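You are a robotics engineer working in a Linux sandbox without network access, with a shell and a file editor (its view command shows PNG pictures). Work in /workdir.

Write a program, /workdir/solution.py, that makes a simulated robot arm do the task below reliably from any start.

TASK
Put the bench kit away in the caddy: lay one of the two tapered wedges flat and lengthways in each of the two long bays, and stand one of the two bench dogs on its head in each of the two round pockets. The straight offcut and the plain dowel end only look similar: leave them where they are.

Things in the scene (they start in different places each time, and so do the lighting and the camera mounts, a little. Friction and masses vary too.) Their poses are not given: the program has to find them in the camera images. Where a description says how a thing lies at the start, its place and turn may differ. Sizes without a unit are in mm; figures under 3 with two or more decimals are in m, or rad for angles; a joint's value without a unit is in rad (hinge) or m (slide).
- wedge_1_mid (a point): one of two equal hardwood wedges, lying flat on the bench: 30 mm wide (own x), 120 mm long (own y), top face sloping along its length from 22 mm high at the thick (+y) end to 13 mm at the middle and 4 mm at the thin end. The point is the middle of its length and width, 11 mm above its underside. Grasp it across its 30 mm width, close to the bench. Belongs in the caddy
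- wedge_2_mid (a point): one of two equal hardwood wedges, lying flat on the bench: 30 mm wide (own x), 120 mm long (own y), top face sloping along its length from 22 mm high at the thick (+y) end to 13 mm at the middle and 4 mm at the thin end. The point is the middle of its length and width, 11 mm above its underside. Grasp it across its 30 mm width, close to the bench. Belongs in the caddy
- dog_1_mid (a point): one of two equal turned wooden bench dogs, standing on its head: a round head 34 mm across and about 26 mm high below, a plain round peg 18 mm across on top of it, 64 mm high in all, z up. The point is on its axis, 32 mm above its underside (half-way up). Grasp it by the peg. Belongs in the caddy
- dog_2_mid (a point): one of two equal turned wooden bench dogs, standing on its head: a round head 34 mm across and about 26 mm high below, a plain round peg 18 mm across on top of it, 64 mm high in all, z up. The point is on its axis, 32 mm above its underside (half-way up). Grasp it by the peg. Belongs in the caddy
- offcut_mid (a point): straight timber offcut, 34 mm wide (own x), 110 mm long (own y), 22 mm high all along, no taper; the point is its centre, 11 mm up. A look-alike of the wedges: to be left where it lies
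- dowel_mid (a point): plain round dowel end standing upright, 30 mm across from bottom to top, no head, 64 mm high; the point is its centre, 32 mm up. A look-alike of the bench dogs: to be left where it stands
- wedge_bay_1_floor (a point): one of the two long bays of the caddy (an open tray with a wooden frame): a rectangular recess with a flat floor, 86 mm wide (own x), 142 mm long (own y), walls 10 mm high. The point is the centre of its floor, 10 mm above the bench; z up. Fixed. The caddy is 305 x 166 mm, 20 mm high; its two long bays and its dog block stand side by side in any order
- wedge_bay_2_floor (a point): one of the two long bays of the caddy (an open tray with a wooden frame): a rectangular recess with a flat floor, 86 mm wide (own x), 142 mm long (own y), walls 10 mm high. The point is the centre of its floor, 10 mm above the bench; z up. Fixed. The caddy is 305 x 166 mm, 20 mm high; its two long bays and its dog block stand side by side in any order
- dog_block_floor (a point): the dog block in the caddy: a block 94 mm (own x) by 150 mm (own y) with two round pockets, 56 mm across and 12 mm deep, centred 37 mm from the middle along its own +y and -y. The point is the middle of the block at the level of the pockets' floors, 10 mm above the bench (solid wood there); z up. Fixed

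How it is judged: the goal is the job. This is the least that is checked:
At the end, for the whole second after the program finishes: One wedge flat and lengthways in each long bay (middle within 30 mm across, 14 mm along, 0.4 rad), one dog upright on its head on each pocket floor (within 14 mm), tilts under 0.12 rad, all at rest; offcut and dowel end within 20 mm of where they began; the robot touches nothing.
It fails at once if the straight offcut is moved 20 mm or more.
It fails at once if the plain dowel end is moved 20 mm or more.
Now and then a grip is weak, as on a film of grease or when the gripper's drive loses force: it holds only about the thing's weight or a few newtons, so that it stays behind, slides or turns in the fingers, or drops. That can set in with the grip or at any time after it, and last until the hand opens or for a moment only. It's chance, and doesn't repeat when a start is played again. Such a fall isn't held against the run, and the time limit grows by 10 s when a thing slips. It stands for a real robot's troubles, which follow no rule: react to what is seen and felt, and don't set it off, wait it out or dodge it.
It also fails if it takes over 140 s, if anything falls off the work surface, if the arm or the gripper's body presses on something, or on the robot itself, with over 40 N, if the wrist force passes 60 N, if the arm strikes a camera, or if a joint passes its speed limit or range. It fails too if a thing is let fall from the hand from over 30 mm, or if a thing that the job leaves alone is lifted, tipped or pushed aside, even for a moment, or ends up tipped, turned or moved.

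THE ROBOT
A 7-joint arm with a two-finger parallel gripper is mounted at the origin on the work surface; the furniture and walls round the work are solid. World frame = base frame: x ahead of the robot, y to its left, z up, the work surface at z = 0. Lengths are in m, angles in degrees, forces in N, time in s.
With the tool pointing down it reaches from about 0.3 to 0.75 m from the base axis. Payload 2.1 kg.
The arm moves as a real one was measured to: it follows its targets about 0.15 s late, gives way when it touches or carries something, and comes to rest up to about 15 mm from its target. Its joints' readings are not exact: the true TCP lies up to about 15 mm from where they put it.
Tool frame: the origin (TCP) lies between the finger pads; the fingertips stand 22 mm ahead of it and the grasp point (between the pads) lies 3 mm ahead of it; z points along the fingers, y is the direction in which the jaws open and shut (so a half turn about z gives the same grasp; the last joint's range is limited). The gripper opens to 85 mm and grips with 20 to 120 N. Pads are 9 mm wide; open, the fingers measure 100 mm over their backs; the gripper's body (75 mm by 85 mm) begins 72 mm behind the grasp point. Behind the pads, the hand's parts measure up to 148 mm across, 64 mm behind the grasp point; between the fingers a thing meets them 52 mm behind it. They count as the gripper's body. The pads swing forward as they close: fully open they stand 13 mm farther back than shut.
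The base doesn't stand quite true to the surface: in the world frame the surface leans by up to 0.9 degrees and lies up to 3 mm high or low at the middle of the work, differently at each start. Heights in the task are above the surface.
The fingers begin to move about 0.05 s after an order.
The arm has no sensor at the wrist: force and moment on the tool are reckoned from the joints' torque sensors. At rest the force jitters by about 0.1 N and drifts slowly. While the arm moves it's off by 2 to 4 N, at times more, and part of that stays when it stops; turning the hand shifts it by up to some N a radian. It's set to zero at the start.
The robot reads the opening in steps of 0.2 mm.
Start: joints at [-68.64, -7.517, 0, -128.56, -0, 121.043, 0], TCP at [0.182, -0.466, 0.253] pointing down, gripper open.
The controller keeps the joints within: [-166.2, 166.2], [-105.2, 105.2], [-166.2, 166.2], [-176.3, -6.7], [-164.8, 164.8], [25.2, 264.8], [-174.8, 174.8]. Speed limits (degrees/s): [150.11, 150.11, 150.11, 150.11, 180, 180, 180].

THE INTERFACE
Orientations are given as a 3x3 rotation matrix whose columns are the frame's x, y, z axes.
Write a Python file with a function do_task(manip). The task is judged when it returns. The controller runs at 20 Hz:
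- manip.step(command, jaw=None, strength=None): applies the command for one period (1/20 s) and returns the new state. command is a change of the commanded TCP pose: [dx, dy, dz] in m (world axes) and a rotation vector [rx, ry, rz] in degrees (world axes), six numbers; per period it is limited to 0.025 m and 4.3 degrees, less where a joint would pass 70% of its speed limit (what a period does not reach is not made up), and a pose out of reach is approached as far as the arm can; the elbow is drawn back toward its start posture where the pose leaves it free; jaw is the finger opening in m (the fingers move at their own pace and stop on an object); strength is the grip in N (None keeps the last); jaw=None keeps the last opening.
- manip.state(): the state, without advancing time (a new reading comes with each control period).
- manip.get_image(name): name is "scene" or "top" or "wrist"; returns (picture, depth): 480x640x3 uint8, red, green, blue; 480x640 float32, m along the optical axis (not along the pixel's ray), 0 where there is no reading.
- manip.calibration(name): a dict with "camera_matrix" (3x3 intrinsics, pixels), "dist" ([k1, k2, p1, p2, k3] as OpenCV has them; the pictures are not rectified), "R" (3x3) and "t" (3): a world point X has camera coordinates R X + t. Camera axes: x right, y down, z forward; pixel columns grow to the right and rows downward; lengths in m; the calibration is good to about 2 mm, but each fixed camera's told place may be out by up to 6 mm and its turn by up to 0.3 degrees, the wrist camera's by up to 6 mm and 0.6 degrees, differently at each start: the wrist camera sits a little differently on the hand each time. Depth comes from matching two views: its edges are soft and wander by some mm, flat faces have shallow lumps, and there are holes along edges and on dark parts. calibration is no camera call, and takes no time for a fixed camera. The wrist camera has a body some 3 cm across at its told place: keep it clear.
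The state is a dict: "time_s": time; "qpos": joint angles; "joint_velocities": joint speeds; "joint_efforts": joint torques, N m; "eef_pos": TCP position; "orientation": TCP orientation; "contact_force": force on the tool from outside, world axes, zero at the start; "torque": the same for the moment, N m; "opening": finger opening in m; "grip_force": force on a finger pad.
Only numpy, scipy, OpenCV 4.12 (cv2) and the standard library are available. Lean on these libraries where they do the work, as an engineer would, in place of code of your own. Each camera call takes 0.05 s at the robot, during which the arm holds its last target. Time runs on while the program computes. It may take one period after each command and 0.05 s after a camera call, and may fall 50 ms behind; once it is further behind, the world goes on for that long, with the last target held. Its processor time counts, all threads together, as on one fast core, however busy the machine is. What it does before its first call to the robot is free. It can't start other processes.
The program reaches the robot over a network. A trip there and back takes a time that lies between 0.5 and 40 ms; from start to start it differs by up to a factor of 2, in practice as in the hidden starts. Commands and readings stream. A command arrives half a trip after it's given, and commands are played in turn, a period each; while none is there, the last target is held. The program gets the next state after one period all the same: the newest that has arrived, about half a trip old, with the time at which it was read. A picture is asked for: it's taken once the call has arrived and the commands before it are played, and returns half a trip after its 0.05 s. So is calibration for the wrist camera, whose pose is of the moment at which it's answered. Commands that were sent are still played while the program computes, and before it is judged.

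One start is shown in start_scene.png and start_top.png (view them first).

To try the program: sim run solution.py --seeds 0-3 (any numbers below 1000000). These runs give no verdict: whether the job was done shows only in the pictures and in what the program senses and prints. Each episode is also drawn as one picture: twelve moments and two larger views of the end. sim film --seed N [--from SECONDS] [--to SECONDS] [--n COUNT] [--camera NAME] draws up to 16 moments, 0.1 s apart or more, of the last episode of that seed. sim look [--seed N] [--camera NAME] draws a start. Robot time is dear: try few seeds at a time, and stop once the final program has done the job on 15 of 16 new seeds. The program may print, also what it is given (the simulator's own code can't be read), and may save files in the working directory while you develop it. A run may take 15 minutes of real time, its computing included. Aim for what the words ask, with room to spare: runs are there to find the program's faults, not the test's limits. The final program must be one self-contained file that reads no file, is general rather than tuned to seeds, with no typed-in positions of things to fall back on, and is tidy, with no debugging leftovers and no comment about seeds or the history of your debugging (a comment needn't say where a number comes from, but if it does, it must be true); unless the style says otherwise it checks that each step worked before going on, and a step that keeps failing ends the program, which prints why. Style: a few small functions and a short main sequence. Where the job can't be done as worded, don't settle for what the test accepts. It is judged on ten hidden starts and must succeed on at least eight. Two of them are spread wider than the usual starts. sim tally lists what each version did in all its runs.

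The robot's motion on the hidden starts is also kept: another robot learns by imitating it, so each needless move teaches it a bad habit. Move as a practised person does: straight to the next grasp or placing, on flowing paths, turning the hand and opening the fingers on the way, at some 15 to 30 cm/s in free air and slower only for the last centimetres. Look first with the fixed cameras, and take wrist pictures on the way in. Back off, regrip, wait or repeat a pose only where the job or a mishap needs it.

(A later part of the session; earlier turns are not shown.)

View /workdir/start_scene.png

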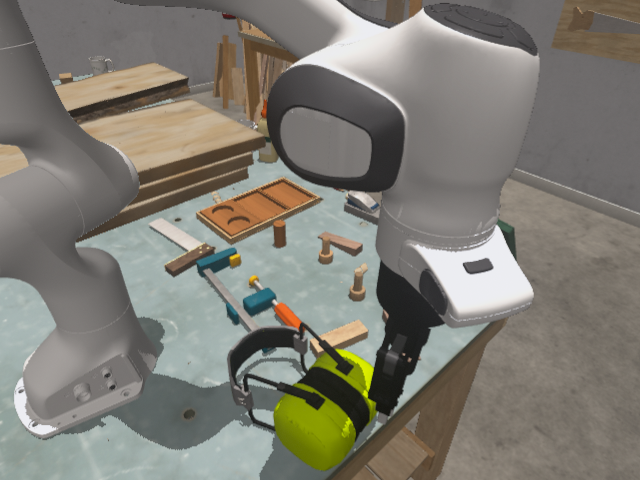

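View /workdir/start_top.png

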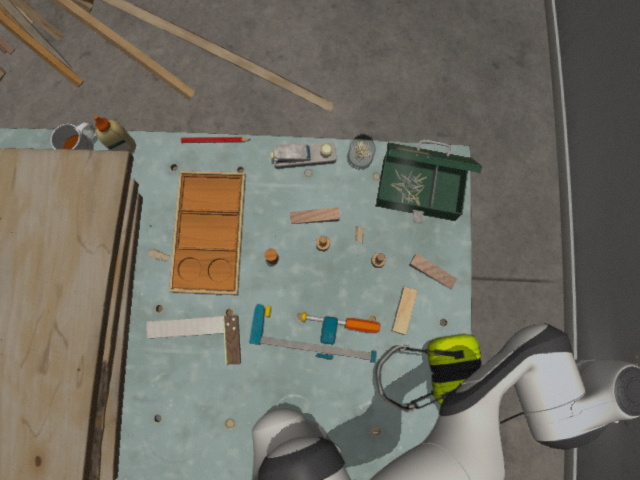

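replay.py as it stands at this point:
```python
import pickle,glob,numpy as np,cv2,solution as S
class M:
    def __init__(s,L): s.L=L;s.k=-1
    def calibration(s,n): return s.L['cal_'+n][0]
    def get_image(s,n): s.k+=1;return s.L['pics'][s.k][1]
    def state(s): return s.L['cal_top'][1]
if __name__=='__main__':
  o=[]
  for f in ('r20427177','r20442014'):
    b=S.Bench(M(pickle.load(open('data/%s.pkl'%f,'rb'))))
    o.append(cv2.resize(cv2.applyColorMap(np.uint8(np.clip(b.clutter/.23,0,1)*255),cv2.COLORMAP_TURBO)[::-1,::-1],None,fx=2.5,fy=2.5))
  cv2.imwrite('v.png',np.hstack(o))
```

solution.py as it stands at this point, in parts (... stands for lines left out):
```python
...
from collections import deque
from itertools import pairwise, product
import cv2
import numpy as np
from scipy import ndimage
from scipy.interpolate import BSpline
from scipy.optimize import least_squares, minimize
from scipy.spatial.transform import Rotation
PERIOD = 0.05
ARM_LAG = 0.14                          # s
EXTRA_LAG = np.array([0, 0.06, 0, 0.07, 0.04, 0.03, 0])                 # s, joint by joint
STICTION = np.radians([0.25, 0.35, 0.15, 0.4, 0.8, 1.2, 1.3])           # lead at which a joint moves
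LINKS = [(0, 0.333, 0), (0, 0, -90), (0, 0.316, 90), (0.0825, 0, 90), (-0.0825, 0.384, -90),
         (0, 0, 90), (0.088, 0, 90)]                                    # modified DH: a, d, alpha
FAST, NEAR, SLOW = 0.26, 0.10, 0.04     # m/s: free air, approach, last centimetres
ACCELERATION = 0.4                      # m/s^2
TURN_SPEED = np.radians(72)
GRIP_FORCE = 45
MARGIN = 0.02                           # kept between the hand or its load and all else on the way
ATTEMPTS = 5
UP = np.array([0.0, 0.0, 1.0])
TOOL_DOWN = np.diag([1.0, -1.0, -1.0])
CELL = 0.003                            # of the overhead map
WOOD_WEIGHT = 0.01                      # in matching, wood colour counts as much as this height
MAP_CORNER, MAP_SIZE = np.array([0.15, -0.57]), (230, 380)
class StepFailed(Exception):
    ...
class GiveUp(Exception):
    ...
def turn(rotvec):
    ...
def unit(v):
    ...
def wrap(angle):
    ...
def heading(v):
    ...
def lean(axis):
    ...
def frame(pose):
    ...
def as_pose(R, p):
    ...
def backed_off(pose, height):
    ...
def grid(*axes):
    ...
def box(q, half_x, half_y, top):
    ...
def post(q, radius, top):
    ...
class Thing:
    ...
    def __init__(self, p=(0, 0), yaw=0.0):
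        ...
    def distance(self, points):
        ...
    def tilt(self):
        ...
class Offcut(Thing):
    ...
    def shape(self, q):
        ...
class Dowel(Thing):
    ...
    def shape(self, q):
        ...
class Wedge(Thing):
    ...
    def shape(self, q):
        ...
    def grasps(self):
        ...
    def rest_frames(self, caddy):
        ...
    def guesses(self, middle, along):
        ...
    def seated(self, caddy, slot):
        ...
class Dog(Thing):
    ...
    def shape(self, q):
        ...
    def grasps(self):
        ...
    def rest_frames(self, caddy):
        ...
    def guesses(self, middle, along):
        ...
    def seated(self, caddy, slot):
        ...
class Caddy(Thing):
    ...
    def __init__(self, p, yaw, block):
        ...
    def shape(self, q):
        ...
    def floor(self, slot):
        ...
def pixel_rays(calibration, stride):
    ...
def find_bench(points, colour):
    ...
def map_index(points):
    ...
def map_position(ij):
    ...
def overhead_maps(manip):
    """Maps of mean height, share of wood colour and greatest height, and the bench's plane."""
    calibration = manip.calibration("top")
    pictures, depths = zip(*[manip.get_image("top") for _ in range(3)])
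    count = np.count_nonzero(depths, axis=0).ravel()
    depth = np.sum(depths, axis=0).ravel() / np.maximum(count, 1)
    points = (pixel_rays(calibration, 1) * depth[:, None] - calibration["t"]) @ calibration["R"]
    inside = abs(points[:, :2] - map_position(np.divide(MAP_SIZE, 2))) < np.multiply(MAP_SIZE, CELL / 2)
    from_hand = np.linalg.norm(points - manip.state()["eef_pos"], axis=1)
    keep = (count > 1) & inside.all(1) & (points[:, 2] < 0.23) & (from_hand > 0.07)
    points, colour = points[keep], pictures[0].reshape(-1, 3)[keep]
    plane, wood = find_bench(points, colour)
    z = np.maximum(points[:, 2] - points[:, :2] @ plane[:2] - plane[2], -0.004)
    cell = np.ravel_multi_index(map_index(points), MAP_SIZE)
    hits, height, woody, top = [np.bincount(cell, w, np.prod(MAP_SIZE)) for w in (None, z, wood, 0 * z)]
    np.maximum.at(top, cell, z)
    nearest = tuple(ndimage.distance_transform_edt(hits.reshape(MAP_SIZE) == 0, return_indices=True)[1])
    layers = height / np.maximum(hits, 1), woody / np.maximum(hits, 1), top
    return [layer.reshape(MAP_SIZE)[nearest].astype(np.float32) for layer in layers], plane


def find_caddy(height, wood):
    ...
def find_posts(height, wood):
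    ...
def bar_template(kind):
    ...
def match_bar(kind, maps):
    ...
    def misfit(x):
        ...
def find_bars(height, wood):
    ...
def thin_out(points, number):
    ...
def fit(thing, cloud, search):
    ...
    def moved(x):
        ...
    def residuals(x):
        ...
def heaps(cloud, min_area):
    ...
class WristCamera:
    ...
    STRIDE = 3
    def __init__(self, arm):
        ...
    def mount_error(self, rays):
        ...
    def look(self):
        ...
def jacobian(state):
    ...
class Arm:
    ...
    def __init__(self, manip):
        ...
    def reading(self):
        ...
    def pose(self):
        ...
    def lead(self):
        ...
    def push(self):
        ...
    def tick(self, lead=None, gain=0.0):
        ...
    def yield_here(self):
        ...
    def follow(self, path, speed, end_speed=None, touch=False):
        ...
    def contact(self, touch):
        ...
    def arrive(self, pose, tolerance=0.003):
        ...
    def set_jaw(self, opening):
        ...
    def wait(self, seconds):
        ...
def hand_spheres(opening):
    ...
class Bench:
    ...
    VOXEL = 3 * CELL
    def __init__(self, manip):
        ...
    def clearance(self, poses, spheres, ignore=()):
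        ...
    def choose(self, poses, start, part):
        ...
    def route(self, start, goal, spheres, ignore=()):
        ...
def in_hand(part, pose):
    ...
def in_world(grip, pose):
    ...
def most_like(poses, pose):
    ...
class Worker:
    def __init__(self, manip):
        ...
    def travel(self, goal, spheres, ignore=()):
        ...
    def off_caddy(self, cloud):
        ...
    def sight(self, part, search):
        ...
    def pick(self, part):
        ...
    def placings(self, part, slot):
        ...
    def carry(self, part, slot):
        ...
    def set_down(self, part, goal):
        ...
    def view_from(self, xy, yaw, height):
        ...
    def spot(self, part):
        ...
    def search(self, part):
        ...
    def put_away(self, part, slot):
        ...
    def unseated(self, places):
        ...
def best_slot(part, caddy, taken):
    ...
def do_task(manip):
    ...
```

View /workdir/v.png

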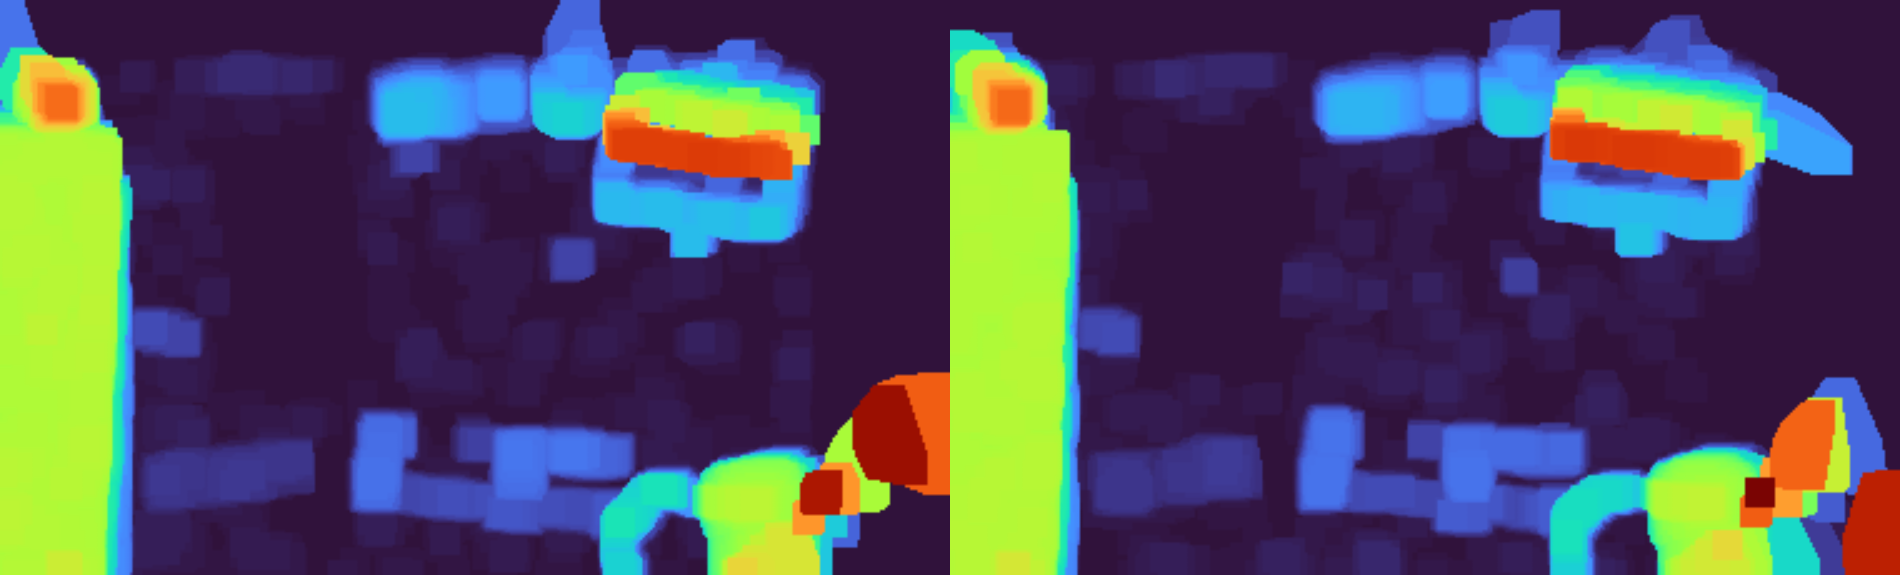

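```bash
cd /workdir; cat > ed.py <<'E'
s=open('solution.py').read()
def rep(a,b):
    global s
    assert s.count(a)==1,a
    s=s.replace(a,b)
rep('''    from_hand = np.linalg.norm(points - manip.state()["eef_pos"], axis=1)
    keep = (count > 1) & inside.all(1) & (points[:, 2] < 0.23) & (from_hand > 0.07)
''','''    robot = np.uint8((count > 0) & (points[:, 2] > 0.24)).reshape(480, 640)
    robot = cv2.dilate(cv2.medianBlur(robot, 3), np.ones((15, 15))).ravel() > 0
    keep = (count > 1) & inside.all(1) & ~robot & (points[:, 2] < 0.24)
''')
rep('''    nearest = tuple(ndimage.distance_transform_edt(hits.reshape(MAP_SIZE) == 0, return_indices=True)[1])
''','''    gap, nearest = ndimage.distance_transform_edt(hits.reshape(MAP_SIZE) == 0, CELL, return_indices=True)
''')
rep("[layer.reshape(MAP_SIZE)[nearest].astype(np.float32) for layer in layers]","[np.float32(layer.reshape(MAP_SIZE)[tuple(nearest)] * (gap < 0.04)) for layer in layers]")
open('solution.py','w').write(s)
E
python3 ed.py; python3 replay.py
cat > inj.py <<'E'

_done={}
def inject(jaw):
    w=_G.get('w')
    if w is None: return jaw
    a=w.arm
    if _done.get('t',0)>0:
        _done['t']-=1
        return 0.04 if _done['t']>6 else 0
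    if a.holding and KIND(a.state['opening']) and _done.get('n',0)<N and TRIG(w,a) and a.state['time_s']>_done.get('last',0)+GAP:
        _done.update(t=9,n=_done.get('n',0)+1,last=a.state['time_s']);_ev('INJECT',a.pose()*_U);return 0.04
    return jaw
E
cat solution.py tail.py inj.py > devi.py; cat >> devi.py <<'E'
KIND=lambda o:o<.02
N=1;GAP=0
TRIG=lambda w,a:a.pose()[2]>.09 and np.linalg.norm(a.leads[-1][:2]-a.leads[0][:2])>.055
E
sim run devi.py --seeds 10-11; for f in $(ls -t data/r*.txt|head -2); do grep -A40 INJECT $f|cut -c1-150; done
```

View /workdir/v.png

```text
seed 10: ran (25.07 s, 0.92 s of it while the program computed)
  peaks (forces smoothed over 0.04 s; joint_speed as a share of its limit): {'wrist_N': 13.25, 'joint_speed': 0.72}
  printed:
    5.3 s, bench dog: it slipped out of the fingers
    12.4 s, bench dog: it is not seated in its place
    16.0 s, bench dog: the fingers did not close on it
    19.3 s, bench dog: the fingers did not close on it
    22.7 s, bench dog: the fingers did not close on it
    Stopped: a bench dog could not be put away in 5 attempts.
    /workdir/data/r20854805 t=23.6
    0.72 mount [2.9 3.9 2.3]
    6.03 seated bench dog False [  11.4 -539.3    8.9] tilt 99.3
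    12.45 seated bench dog False [ -2.1 -25.9  11.3] tilt 3.9
    13.11 seated bench dog False [-11.4 -26.5  11.4] tilt 0.3
    16.88 seated bench dog False [-12.  -27.2  11.6] tilt 0.4
    20.29 seated bench dog False [-11.5 -27.   11.6] tilt 0.3
    23.65 seated bench dog False [-11.4 -26.9  11.6] tilt 0.2
seed 11: stopped at 34.93 s: the program stopped with an error, or used up its computing time (34.93 s, 0.93 s of it while the program computed)
  peaks (forces smoothed over 0.04 s; joint_speed as a share of its limit): {'wrist_N': 7.7, 'joint_speed': 0.7}
  printed:
    Traceback (most recent call last):
      File "/workdir/devi.py", line 911, in do_task
        open(name+'.txt','w').write('\n'.join(_LOG['ev'])+'\n');_pk.dump(_LOG,open(name+'.pkl','wb'))
                                                                ~~~~~~~~^^^^^^^^^^^^^^^^^^^^^^^^^^^^^
    OSError: [Errno 27] File too large
    19.3 s, bench dog: it slipped out of the fingers
    25.0 s, bench dog: the fingers met something on the way down
    27.9 s, bench dog: the fingers met something on the way down
    30.9 s, bench dog: the fingers met something on the way down
    33.9 s, bench dog: the fingers met something on the way down
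    Stopped: a bench dog could not be put away in 5 attempts.
    /workdir/data/r20892456 t=34.9
    0.69 mount [ 4.1 -1.8  0.8]
    8.21 seated wedge True [ 2.8 -0.9  0.2] tilt 0.1
    14.57 seated wedge True [ 0.1 -2.5  0.4] tilt 0.2
    21.61 seated bench dog False [  12.3 -293.3    8.7] tilt 101.0
    25.93 seated bench dog False [  14.8 -293.8    8.7] tilt 100.0
    28.94 seated bench dog False [  14.  -293.2    8.6] tilt 99.8
    31.86 seated bench dog False [  14.4 -293.2    8.7] tilt 100.0
    34.92 seated bench dog False [  14.  -293.4    8.4] tilt 99.6
seed 10 drawn, picture: /workdir/pics/film_24_10.png
seed 11 drawn, picture: /workdir/pics/film_24_11.png
2 run
18.83 INJECT [533.8 -41.3  95.  -99.4  -0.1  -0.4]
19.63 jaw 35.9 0.0
19.74   fit caddy OK 29679 0.90 p [538.2 256.3   0. ] d [-1.8  1.2  0. ] dr [ 0.  0. -0.] tilt 0.0
19.74   fit wedge OK 3609 0.98 p [631.4 232.1  10.4] d [-1.8  0.9  0. ] dr [ 0.1  0.4 -0.9] tilt 0.3
19.74   fit wedge OK 3410 0.99 p [447.  274.1  10.6] d [-2.3 -6.3  0.4] dr [-0.1  0.  -0.9] tilt 0.2
19.74   fit offcut OK 2664 0.97 p [568.9  57.7   0.1] d [15.2 -3.1  0.1] dr [ 0.4 -0.   1. ] tilt 0.4
19.74   fit offcut FAIL 844 1.00 p [239.  175.4   0. ] d [0. 0. 0.] dr [0. 0. 0.] tilt 0.0
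19.74   fit bench dog FAIL 0 0.00 p [ 618.5 -103.5    0. ] d [0. 0. 0.] dr [0. 0. 0.] tilt 0.0
19.74   fit dowel end FAIL 0 0.00 p [ 465.9 -176.     0. ] d [0. 0. 0.] dr [0. 0. 0.] tilt 0.0
19.74   fit bench dog FAIL 280 0.94 p [314.2 150.5  -0.7] d [0. 0. 0.] dr [0. 0. 0.] tilt 90.0
19.79   fit bench dog FAIL 252 0.85 p [306.6 202.   -0.7] d [0. 0. 0.] dr [0. 0. 0.] tilt 90.0
19.79   fit bench dog FAIL 201 0.67 p [310.4 176.2 -29.7] d [0. 0. 0.] dr [0. 0. 0.] tilt 0.0
19.79   fit bench dog FAIL 232 0.83 p [510.4   1.2   7.6] d [0. 0. 0.] dr [0. 0. 0.] tilt 90.0
19.79   fit bench dog FAIL 237 0.84 p [470.5  34.6   7.6] d [0. 0. 0.] dr [0. 0. 0.] tilt 90.0
19.79   fit bench dog FAIL 234 0.84 p [490.5  17.9 -21.4] d [0. 0. 0.] dr [0. 0. 0.] tilt 0.0
19.79 route top 265 len 169
21.04   fit caddy OK 38366 0.84 p [536.7 254.9   0. ] d [-1.5 -1.4  0. ] dr [ 0.   0.  -0.1] tilt 0.0
21.04   fit wedge OK 3836 0.97 p [630.4 230.9  10.3] d [-0.9 -1.2 -0.1] dr [0.2 0.2 0.6] tilt 0.5
21.04   fit wedge OK 4027 0.95 p [446.5 275.8  10.2] d [-0.4  1.7 -0.4] dr [ 0.1 -0.2 -0.2] tilt 0.2
21.04   fit offcut OK 3956 0.96 p [566.7  56.5  -0. ] d [-2.2 -1.2 -0.1] dr [-0.5  0.  -0.6] tilt 0.1
21.04   fit offcut OK 3531 0.96 p [253.6 170.6  -4. ] d [14.6 -4.8 -4. ] dr [-0.1  0.   1.2] tilt 0.1
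21.04   fit bench dog FAIL 0 0.00 p [ 618.5 -103.5    0. ] d [0. 0. 0.] dr [0. 0. 0.] tilt 0.0
21.04   fit dowel end FAIL 0 0.00 p [ 465.9 -176.     0. ] d [0. 0. 0.] dr [0. 0. 0.] tilt 0.0
21.04   fit bench dog OK 669 0.74 p [483.7  -7.   18. ] d [-7.4  9.1  3.4] dr [-7.1 -2.1 -0.8] tilt 97.4
21.09   fit bench dog OK 674 0.74 p [476.6  17.6  20. ] d [  1.3 -15.9   5.3] dr [17.1  3.9 -6.4] tilt 107.5
21.09   fit bench dog FAIL 400 0.46 p [483.2   8.7 -14.4] d [0. 0. 0.] dr [0. 0. 0.] tilt 0.0
21.09   fit bench dog FAIL 0 0.00 p [343.7  -4.   10.5] d [0. 0. 0.] dr [0. 0. 0.] tilt 90.0
21.09   fit bench dog FAIL 0 0.00 p [294.1  11.6  10.5] d [0. 0. 0.] dr [0. 0. 0.] tilt 90.0
21.09   fit bench dog FAIL 0 0.00 p [318.9   3.8 -18.5] d [0. 0. 0.] dr [0. 0. 0.] tilt 0.0
21.09   fit bench dog OK 586 0.85 p [ 563.1 -124.6   14.2] d [ 7.3 -5.6  7.5] dr [-0.  -6.7 -2.4] tilt 96.7
21.09   fit bench dog OK 419 0.62 p [ 515.3 -124.9   -0.2] d [11.4 -6.3 -6.9] dr [  1.2 -26.5 -15.6] tilt 64.1
21.09   fit bench dog FAIL 361 0.52 p [ 529.8 -118.8  -22.3] d [0. 0. 0.] dr [0. 0. 0.] tilt 0.0
21.30   fit caddy OK 36608 0.85 p [537.5 255.2   0. ] d [0.8 0.3 0. ] dr [ 0.   0.  -0.1] tilt 0.0
21.30   fit wedge OK 3852 0.96 p [631.  232.6  10.1] d [ 0.6  1.7 -0.2] dr [-0.2 -0.3 -0.4] tilt 0.2
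21.30   fit wedge OK 3918 0.94 p [447.1 276.2  10.1] d [ 0.5  0.4 -0.1] dr [-0.   0.4 -0.6] tilt 0.3
21.30   fit offcut OK 4095 0.97 p [569.6  56.9  -0.1] d [ 2.9  0.3 -0.1] dr [ 0.3 -0.1  0.3] tilt 0.2
21.30   fit offcut OK 3523 0.98 p [254.  170.7  -4.1] d [ 0.4  0.1 -0.1] dr [-0.2  0.  -0.4] tilt 0.3
21.30   fit bench dog FAIL 0 0.00 p [ 618.5 -103.5    0. ] d [0. 0. 0.] dr [0. 0. 0.] tilt 0.0
21.30   fit dowel end FAIL 0 0.00 p [ 465.9 -176.     0. ] d [0. 0. 0.] dr [0. 0. 0.] tilt 0.0
21.30   fit bench dog OK 1038 0.97 p [493.3   1.5  19. ] d [-12.6   1.6   5.1] dr [ -3.2 -11.5  10.2] tilt 101.9
21.35   fit bench dog OK 852 0.81 p [470.9   4.   14.4] d [ 14.2 -12.8   0.5] dr [ -2.8 -10.6  15.4] tilt 79.1
4.83 INJECT [ 339.5 -296.6  113.4  -20.2   -0.7   -0. ]
5.62 jaw 35.9 0.0
5.73   fit caddy FAIL 0 0.00 p [533.3 284.9   0. ] d [0. 0. 0.] dr [0. 0. 0.] tilt 0.0
5.73   fit wedge OK 1995 0.97 p [ 428.3 -308.3    0.2] d [ 9.5 -7.8  0.2] dr [-0.3  0.5  1. ] tilt 0.6
5.73   fit wedge FAIL 998 0.81 p [553.7 -99.7   0. ] d [0. 0. 0.] dr [0. 0. 0.] tilt 0.0
5.73   fit offcut FAIL 0 0.00 p [627.5 -20.6   0. ] d [0. 0. 0.] dr [0. 0. 0.] tilt 0.0
5.73   fit offcut FAIL 169 0.98 p [246.9 180.    0. ] d [0. 0. 0.] dr [0. 0. 0.] tilt 0.0
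5.73   fit bench dog OK 1470 0.97 p [482.5  75.1  -0.6] d [ 3.6 -7.  -0.6] dr [0.  0.4 0. ] tilt 0.4
5.73   fit dowel end OK 1564 0.99 p [408.7  60.9  -0. ] d [ 2.6 -8.9 -0. ] dr [-0.1 -0.5 -0. ] tilt 0.5
5.73   fit bench dog OK 1421 0.98 p [ 361.  -193.3   19.3] d [ 4.3 -2.8  6.4] dr [-9.7  3.2  3.4] tilt 100.2
5.78   fit bench dog OK 842 0.61 p [ 382.3 -139.7   -2.7] d [  7.4   2.2 -15.5] dr [-32.8   3.7  -3. ] tilt 58.4
5.78   fit bench dog FAIL 831 0.60 p [ 365.8 -166.2  -16.1] d [0. 0. 0.] dr [0. 0. 0.] tilt 0.0
5.78   fit bench dog FAIL 235 0.78 p [340.1  -0.4  12.3] d [0. 0. 0.] dr [0. 0. 0.] tilt 90.0
5.78   fit bench dog FAIL 239 0.80 p [288.1  -0.1  12.3] d [0. 0. 0.] dr [0. 0. 0.] tilt 90.0
5.78   fit bench dog FAIL 226 0.73 p [314.1  -0.2 -16.7] d [0. 0. 0.] dr [0. 0. 0.] tilt 0.0
5.98   fit caddy FAIL 0 0.00 p [533.3 284.9   0. ] d [0. 0. 0.] dr [0. 0. 0.] tilt 0.0
5.98   fit wedge OK 1662 0.96 p [ 428.3 -307.1    0.1] d [-0.   1.2 -0.1] dr [ 0.3 -0.7  0. ] tilt 0.3
5.98   fit wedge FAIL 1086 0.81 p [553.7 -99.7   0. ] d [0. 0. 0.] dr [0. 0. 0.] tilt 0.0
5.98   fit offcut FAIL 0 0.00 p [627.5 -20.6   0. ] d [0. 0. 0.] dr [0. 0. 0.] tilt 0.0
5.98   fit offcut FAIL 152 1.00 p [246.9 180.    0. ] d [0. 0. 0.] dr [0. 0. 0.] tilt 0.0
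5.98   fit bench dog OK 1440 0.95 p [482.9  74.4  -0.5] d [ 0.3 -0.7  0.1] dr [-0.5 -0.5  0. ] tilt 0.5
5.98   fit dowel end OK 1579 0.99 p [408.6  60.6  -0.1] d [-0.1 -0.3 -0. ] dr [-0.2 -0.  -0. ] tilt 0.6
5.98   fit bench dog OK 1405 0.97 p [ 359.6 -194.    18.9] d [ 3.2 -3.5  6.6] dr [-8.9  2.9  1.9] tilt 99.3
6.03   fit bench dog FAIL 815 0.59 p [ 374.5 -141.7   12.4] d [0. 0. 0.] dr [0. 0. 0.] tilt 90.0
6.03   fit bench dog FAIL 810 0.59 p [ 365.5 -166.1  -16.6] d [0. 0. 0.] dr [0. 0. 0.] tilt 0.0
6.03   fit bench dog FAIL 224 0.71 p [338.7  -8.4  12.4] d [0. 0. 0.] dr [0. 0. 0.] tilt 90.0
6.03   fit bench dog FAIL 241 0.79 p [288.8   6.2  12.4] d [0. 0. 0.] dr [0. 0. 0.] tilt 90.0
6.03   fit bench dog FAIL 253 0.79 p [313.8  -1.1 -16.6] d [0. 0. 0.] dr [0. 0. 0.] tilt 0.0
6.03 seated bench dog False [  11.4 -539.3    8.9] tilt 99.3
6.03 choose bench dog [ 375.1 -147.5   19.5   71.6  -33.9   11.3]
6.03 route top 143 len 73
7.54   fit bench dog OK 1416 0.99 p [ 361.7 -190.3   19.5] d [2.  3.6 0.5] dr [-0.6  0.4  1.2] tilt 100.1
8.04   fit bench dog OK 1421 0.99 p [ 361.  -190.    19.5] d [-0.7  0.3  0. ] dr [ 0.1 -0.1 -0.3] tilt 100.0
8.74 arrive err [ 2.3 -1.6 -0.1 -0.6 -0.4  0. ] push [ 0.4 -0.4  0.7] level [ 0.   0.   3.9 -0.   0.1 -0.3]
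9.14 jaw 14.6 46.8
9.14 choose bench dog [442.  329.8  57.2  72.1  60.3 -19.5]
9.14 route top 110 len 555
11.80   fit caddy OK 26383 0.95 p [539.6 281.3   0. ] d [ 6.3 -3.7  0. ] dr [0.  0.  0.5] tilt 0.0
11.80   fit bench dog OK 1275 0.94 p [429.4 242.   74.1] d [-0.3  0.4 -0.2] dr [-0.1 -0.   0. ] tilt 18.5
12.20 arrive err [-24.  -22.6  12.7   0.8  -5.2   2.8] push [-2.5 -3.2  7. ] level [ 0.   0.   5.4  0.3  0.2 -1. ]
12.40 jaw 35.4 0.0
```

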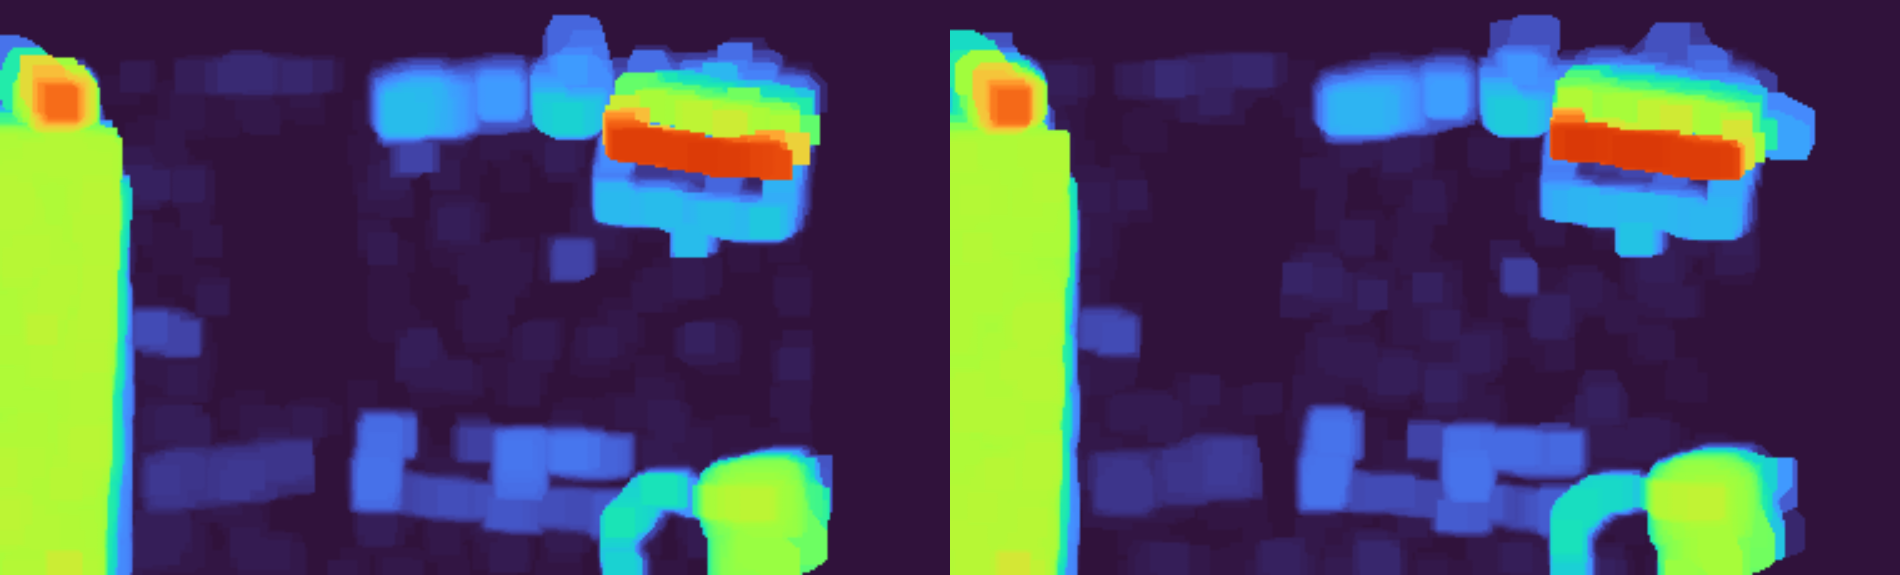

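```bash
cd /workdir; python3 -c "
import pickle,numpy as np
np.set_printoptions(precision=0,suppress=True,linewidth=170)
L=pickle.load(open('data/r20854805.pkl','rb'))
for c,j,s in L['steps'][::3]:
  if 5.5<s['time_s']<16: print('%.2f'%s['time_s'],s['qpos'],s['joint_velocities'],s['eef_pos']*1000,s['contact_force'])
"; sed -n '/12.40 jaw/,$p' data/r20854805.txt | grep -v FAIL | head -40|cut -c1-150; rm data/r20892456.pkl
```

```bash
cd /workdir; sim film --seed 10 --from 4.5 --to 13.5 --n 16
```

```text
5.53 [ -33.  -18.   14. -156.    5.  138.   -3.] [15. -6.  8. -3.  2. -0. 20.] [ 360. -131.  146.] [-1. -1.  0.]
5.67 [ -32.  -18.   15. -157.    5.  138.   -1.] [ 2. -1. -0. -0. -0.  0.  3.] [ 363. -120.  147.] [-2. -2.  1.]
5.93 [ -32.  -18.   15. -157.    5.  138.   -1.] [-0. -0. -1. -0.  0. -0. -0.] [ 363. -122.  147.] [-1. -1.  0.]
6.18 [ -31.  -18.   14. -157.    5.  138.   -1.] [ 2. -0. -1.  0. -7. -0. -0.] [ 363. -122.  148.] [-1. -2. -0.]
6.33 [ -31.  -18.   14. -157.    2.  139.   -2.] [  5.   4.   0.  -1. -31.   8. -14.] [ 363. -125.  148.] [-1. -1.  1.]
6.48 [ -30.  -17.   14. -157.   -4.  140.   -5.] [  6.  11.   2.  -1. -41.   9. -20.] [ 363. -130.  142.] [ 0. -2.  2.]
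6.63 [ -29.  -15.   15. -157.  -10.  141.   -8.] [  4.  14.   6.   0. -42.   6. -21.] [ 363. -131.  132.] [ 0. -3.  2.]
6.78 [ -29.  -13.   16. -157.  -17.  142.  -12.] [  3.  12.   5.   2. -43.   0. -23.] [ 363. -131.  122.] [-0. -2.  2.]
6.93 [ -28.  -11.   16. -156.  -23.  142.  -15.] [  2.  14.   3.   5. -43.   0. -25.] [ 365. -135.  116.] [ 1. -2.  1.]
7.08 [ -28.   -9.   17. -155.  -29.  142.  -19.] [  5.  17.   3.   7. -39.  -2. -26.] [ 369. -137.  109.] [ 0. -3.  1.]
7.23 [ -27.   -6.   17. -154.  -35.  140.  -23.] [  8.  18.   3.  11. -34. -18. -29.] [ 372. -137.  102.] [ 2. -3.  2.]
7.38 [ -26.   -4.   17. -152.  -40.  137.  -28.] [ 10.  17.   1.  13. -29. -24. -34.] [ 373. -139.   97.] [ 1. -1.  2.]
7.59 [ -23.   -0.   18. -150.  -45.  132.  -35.] [ 10.  19.   0.   9. -21. -15. -15.] [ 375. -142.   93.] [ 1. -2.  2.]
7.74 [ -22.    2.   18. -149.  -48.  131.  -36.] [  6.  17.   0.   4. -22.  -3.  -0.] [ 376. -141.   84.] [ 3. -3.  2.]
7.89 [ -21.    5.   17. -148.  -51.  131.  -36.] [  8.  18.  -7.   6. -14.   0.   0.] [ 376. -139.   71.] [ 2. -3.  2.]
8.09 [ -20.    8.   15. -147.  -53.  131.  -35.] [  6.  16. -11.   9. -14.  -0.   9.] [ 378. -144.   56.] [ 2. -2.  2.]
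8.24 [ -19.   10.   14. -145.  -55.  131.  -33.] [  7.  11.  -8.   6. -10.  -0.  14.] [ 382. -149.   48.] [ 2. -2.  2.]
8.39 [ -18.   12.   13. -145.  -56.  131.  -31.] [ 9.  9. -9. -0. -8.  5. 17.] [ 382. -148.   40.] [ 3. -2.  3.]
8.54 [ -17.   13.   11. -145.  -57.  132.  -28.] [ 7.  6. -9. -0. -4.  8. 10.] [ 381. -146.   31.] [ 2. -3.  2.]
8.69 [ -16.   14.   10. -145.  -58.  133.  -27.] [ 5.  1. -8. -3. -1.  8.  3.] [ 379. -145.   25.] [ 2. -3.  3.]
8.84 [ -15.   14.    9. -146.  -58.  134.  -27.] [ 6. -5. -3. -6. -6.  2.  1.] [ 377. -144.   23.] [-5.  1. 18.]
8.99 [ -14.   13.    9. -146.  -58.  134.  -27.] [ 6. -2. -6. -2. -1.  1. -0.] [ 375. -144.   24.] [-0. -1.  9.]
9.14 [ -13.   13.    8. -146.  -58.  134.  -27.] [ 5.  0. -5. -0. -0.  0.  0.] [ 375. -144.   25.] [-0. -0.  8.]
9.29 [ -12.   13.    7. -146.  -58.  134.  -27.] [ 5. -0. -4.  0.  2.  0.  0.] [ 375. -144.   25.] [ 0. -0.  6.]
9.44 [ -12.   13.    6. -146.  -57.  134.  -28.] [ 1. -5. -6. -2. 10. -0. -7.] [ 374. -145.   26.] [ 3. -3. -0.]
9.59 [ -12.   11.    6. -147.  -55.  134.  -29.] [  1. -19.  -2.  -5.  16.  -5. -17.] [ 371. -149.   35.] [ 2. -3. -3.]
9.74 [ -11.    7.    6. -148.  -52.  133.  -33.] [  6. -38.   0. -13.  33.  -6. -29.] [ 372. -147.   58.] [ 3. -4. -1.]
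9.89 [ -10.   -0.    6. -151.  -45.  133.  -38.] [ 16. -51.   0. -29.  56.  -0. -40.] [ 364. -127.   83.] [ 3. -4.  1.]
10.04 [  -7.   -8.    6. -157.  -36.  134.  -44.] [ 20. -50.   0. -41.  59.  14. -34.] [342. -93.  97.] [ 3. -3.  0.]
10.19 [  -4.  -15.    5. -163.  -28.  137.  -49.] [ 22. -40.  -6. -36.  56.  24. -30.] [319. -55.  98.] [ 2. -3. -0.]
10.34 [   0.  -20.    3. -167.  -19.  140.  -53.] [ 30. -30. -22. -25.  57.  25. -34.] [308. -23.  99.] [ 2. -3. -1.]
10.49 [   5.  -24.   -1. -170.  -10.  144.  -58.] [ 41. -20. -28. -16.  59.  25. -32.] [308.  10. 102.] [ 2. -3. -1.]
10.64 [  12.  -26.   -5. -172.   -1.  148.  -63.] [ 51. -10. -33. -12.  62.  30. -33.] [311.  49. 106.] [ 2. -4. -0.]
10.79 [  21.  -27.  -11. -174.    9.  153.  -69.] [ 66.  -0. -45.  -8.  73.  38. -42.] [315.  88. 109.] [ 3. -4.  2.]
10.94 [  33.  -27.  -20. -175.   21.  159.  -76.] [ 92.   1. -70.  -1.  83.  40. -56.] [320. 127. 113.] [ 2. -3.  0.]
11.09 [  48.  -26.  -31. -174.   33.  165.  -85.] [103.   1. -86.   8.  75.  40. -60.] [326. 157. 115.] [ 1. -2. -2.]
11.24 [  63.  -26.  -45. -172.   43.  171.  -94.] [104.  -2. -91.  25.  58.  32. -55.] [344. 179. 119.] [ 1. -2. -2.]
11.39 [  79.  -28.  -58. -168.   50.  176. -101.] [106. -23. -90.  29.  32.  43. -45.] [371. 199. 127.] [ 2. -2. -2.]
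11.54 [  94.  -34.  -72. -163.   51.  184. -107.] [ 95. -62. -80.  26.   0.  61. -36.] [403. 224. 142.] [ 3. -1. -0.]
11.69 [ 106.  -45.  -83. -161.   48.  193. -113.] [ 61. -71. -77.  11. -46.  52. -35.] [422. 243. 137.] [ 3. -2.  2.]
11.90 [ 115.  -60.  -96. -159.   38.  199. -117.] [ 25. -76. -36.   7. -28.  12. -13.] [420. 274. 103.] [ 4. -2. -2.]
12.05 [ 117.  -70. -101. -157.   34.  202. -118.] [ 10. -52. -28.  12. -26.  16.  -6.] [413. 299.  90.] [ 3.  0. -0.]
12.20 [ 118.  -76. -104. -155.   30.  203. -119.] [  0. -27. -17.  13. -23.   5.   1.] [424. 302.  76.] [-0. -5.  7.]
12.35 [ 118.  -78. -106. -154.   28.  204. -119.] [-2.  2. -2. -3.  6. 12.  0.] [436. 300.  71.] [ 5. -1. -1.]
12.55 [ 117.  -75. -105. -156.   30.  205. -118.] [-1. 22.  3. -9. -0. -0. 11.] [425. 288.  69.] [ 3.  0. -0.]
12.70 [ 117.  -71. -104. -157.   30.  204. -116.] [ -1.  21.   7.  -4.   6. -18.  16.] [421. 284.  71.] [ 4. -1. -1.]
12.90 [ 116.  -67. -102. -158.   31.  201. -112.] [-10.  23.  21.  -8.   4. -14.  18.] [412. 289.  87.] [ 3. -0. -1.]
13.16 [ 114.  -62.  -98. -160.   31.  197. -108.] [-5. 15.  8. -2.  1. -8. 10.] [411. 286. 107.] [ 4.  0. -0.]
13.31 [ 114.  -60.  -97. -160.   31.  197. -107.] [-2.  8.  5. -0.  1. -3.  9.] [411. 284. 108.] [ 3.  0. -1.]
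13.46 [ 113.  -58.  -96. -159.   33.  195. -105.] [ -1.  34.  14.  15.  21. -22.  19.] [419. 280. 114.] [ 1. -0. -1.]
13.61 [ 113.  -50.  -93. -156.   37.  189. -101.] [  3.  61.  23.  19.  24. -60.  45.] [431. 281. 126.] [ 3. -3. -2.]
13.76 [ 114.  -40.  -89. -153.   39.  180.  -93.] [ -1.  68.  39.  20.   6. -58.  64.] [426. 303. 147.] [ 2. -3. -3.]
13.91 [ 110.  -30.  -79. -150.   36.  172.  -80.] [-68.  73.  89.  25. -76. -48. 113.] [437. 328. 195.] [ 4. -0.  1.]
14.06 [  99.  -19.  -67. -147.   20.  163.  -62.] [ -50.   74.   55.   19. -101.  -73.  116.] [437. 329. 208.] [ 4. -1.  5.]
14.26 [  95.   -3.  -61. -142.   11.  150.  -48.] [-16.  86.  25.  25.   1. -46.  27.] [416. 304. 149.] [ 1.  1. -0.]
14.41 [  90.    9.  -56. -138.   13.  146.  -46.] [-36.  61.  37.  24.  27.  -5.   0.] [425. 285. 114.] [ 2. -2.  0.]
14.62 [  84.   16.  -49. -135.   17.  146.  -46.] [-22.  15.  24.  11.   6.   0.   0.] [436. 285.  86.] [ 2. -2. -1.]
14.77 [  81.   17.  -46. -134.   17.  146.  -46.] [-19.  -1.  16.   5.   0.   0.  -5.] [440. 287.  83.] [ 1. -1.  0.]
14.92 [  78.   16.  -44. -133.   17.  146.  -47.] [-21.  -4.  18.   4.   0.  -5.  -7.] [443. 287.  84.] [ 2. -2. -1.]
15.07 [  75.   16.  -41. -133.   17.  145.  -48.] [-17.  -7.  17.   1.   0.  -6.  -4.] [441. 290.  85.] [ 3. -2. -2.]
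15.22 [  73.   15.  -39. -133.   17.  144.  -49.] [-14.  -6.  15.   0.   0.  -4.  -0.] [437. 293.  87.] [ 3. -2. -1.]
15.37 [  71.   14.  -36. -133.   17.  144.  -49.] [-12.  -2.  13.   0.  -4.   0.   0.] [434. 297.  88.] [ 3. -3. -0.]
15.52 [  69.   14.  -35. -133.   16.  144.  -49.] [-10.  -0.  12.  -0.  -8.  -0.   0.] [432. 297.  86.] [ 3. -2. -0.]
15.67 [  68.   14.  -33. -133.   14.  144.  -48.] [-10.   0.  11.  -0.  -8.  -0.   8.] [431. 297.  84.] [ 3. -2. -0.]
15.82 [  66.   14.  -31. -133.   13.  144.  -47.] [-10.   0.   9.  -0.  -6.   0.   8.] [430. 295.  82.] [ 3. -2. -0.]
15.97 [  65.   14.  -30. -133.   13.  144.  -46.] [-11.  -0.  10.  -0.  -4.   1.   4.] [430. 294.  81.] [ 3. -2.  0.]
12.40 jaw 35.4 0.0
12.45   fit caddy OK 9634 0.81 p [529.3 280.9   0. ] d [-10.2  -0.4   0. ] dr [ 0.   0.  -0.3] tilt 0.0
12.45   fit bench dog OK 1326 0.96 p [434.8 309.1  21.3] d [ 9.2  1.9 -1.3] dr [ 2.5  0.7 -0.2] tilt 3.9
12.45 seated bench dog False [ -2.1 -25.9  11.3] tilt 3.9
12.45 jaw 43.0 0.0
12.85   fit caddy OK 13428 0.95 p [539.1 279.7   0. ] d [ 9.7 -1.2  0. ] dr [0.  0.  0.1] tilt 0.0
12.85   fit bench dog OK 1356 0.98 p [434.9 309.   21.4] d [ 2.6  7.9 10.8] dr [-0.   0.1  0. ] tilt 0.1
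13.06   fit caddy OK 16232 0.95 p [539.2 279.8   0. ] d [0.1 0.1 0. ] dr [ 0.  0. -0.] tilt 0.0
13.06   fit bench dog OK 1228 0.96 p [436.4 308.1  22. ] d [-19.1  18.4 -18.3] dr [17.4 86.1 19.1] tilt 3.5
13.11   fit bench dog OK 1361 0.97 p [435.4 309.   21.4] d [ 3.3  8.  10. ] dr [-0.1 -0.3 -0. ] tilt 0.3
13.11 seated bench dog False [-11.4 -26.5  11.4] tilt 0.3
13.11 choose bench dog [435.2 309.   74.9  70.    0.   -0. ]
13.11 route top 142 len 51
14.11   fit caddy OK 34045 0.95 p [539.8 281.2   0. ] d [0.6 1.3 0. ] dr [0.  0.  0.3] tilt 0.0
14.11   fit bench dog OK 1221 0.97 p [435.5 309.9  21.6] d [0.2 0.9 0.2] dr [0.5 1.  0. ] tilt 0.8
14.57   fit caddy OK 31166 0.94 p [539.8 283.1   0. ] d [-0.1  1.9  0. ] dr [0.  0.  0.4] tilt 0.0
14.57   fit bench dog OK 1204 0.94 p [435.1 310.9  21.6] d [-0.4  1.   0. ] dr [-1.3 -0.7  0. ] tilt 0.8
15.67 arrive err [ -4.6 -14.8   1.3   1.5   0.6   1.2] push [ 0.5 -0.   0.3] level [ 0.   0.   7.9  0.3  0.2 -0.8]
15.97 jaw 10.1 0.0
16.27 jaw 38.5 0.0
16.67   fit caddy OK 31071 0.94 p [540.3 283.1   0. ] d [ 0.5 -0.   0. ] dr [ 0.   0.  -0.2] tilt 0.0
16.67   fit bench dog OK 1134 0.95 p [435.9 311.3  21.7] d [1.6 4.  5.3] dr [ 0.1 -0.2 -0. ] tilt 0.2
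16.88   fit caddy OK 35150 0.94 p [541.  283.1   0. ] d [0.8 0.  0. ] dr [0.  0.  0.1] tilt 0.0
16.88   fit bench dog OK 1112 0.96 p [436.2 310.7  21.6] d [1.2 3.1 4.2] dr [-0.2 -0.3 -0. ] tilt 0.4
16.88 seated bench dog False [-12.  -27.2  11.6] tilt 0.4
16.88 choose bench dog [435.9 310.9  75.1  70.    0.   -0. ]
16.88 route top 143 len 48
17.38   fit caddy OK 37760 0.94 p [541.4 282.6   0. ] d [ 0.3 -0.5  0. ] dr [ 0.  0. -0.] tilt 0.0
17.38   fit bench dog OK 1098 0.96 p [436.3 310.7  21.7] d [ 0.1 -0.   0.1] dr [0.5 0.4 0. ] tilt 0.3
17.83   fit caddy OK 33379 0.94 p [540.7 282.2   0. ] d [-0.6 -0.4  0. ] dr [ 0.   0.  -0.2] tilt 0.0
17.83   fit bench dog OK 1178 0.96 p [436.1 310.8  21.5] d [-0.2  0.1 -0.2] dr [-0.3  0.3  0. ] tilt 0.4
18.98 arrive err [ -6.  -21.9   2.    0.1   0.5   0.2] push [-0.1 -0.2  0.4] level [ 0.   0.   6.6  0.3  0.2 -1. ]
19.28 jaw 10.1 0.0
19.58 jaw 38.5 0.0
19.98   fit caddy OK 29876 0.95 p [540.5 283.4   0. ] d [-0.3  1.2  0. ] dr [0.  0.  0.3] tilt 0.0
20.03   fit bench dog OK 1201 0.98 p [435.5 311.6  21.5] d [1.7 4.7 4.5] dr [-0.   0.4 -0. ] tilt 0.4
20.24   fit caddy OK 35039 0.94 p [540.5 283.    0. ] d [-0.  -0.4  0. ] dr [ 0.   0.  -0.2] tilt 0.0
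20.24   fit bench dog OK 1158 0.98 p [436.1 310.7  21.6] d [2.2 2.6 5.3] dr [-0.3 -0.2 -0. ] tilt 0.3
20.29 seated bench dog False [-11.5 -27.   11.6] tilt 0.3
20.29 choose bench dog [436.  311.   75.1  70.    0.   -0. ]
```

```text
picture: /workdir/pics/part_0_10.png
```

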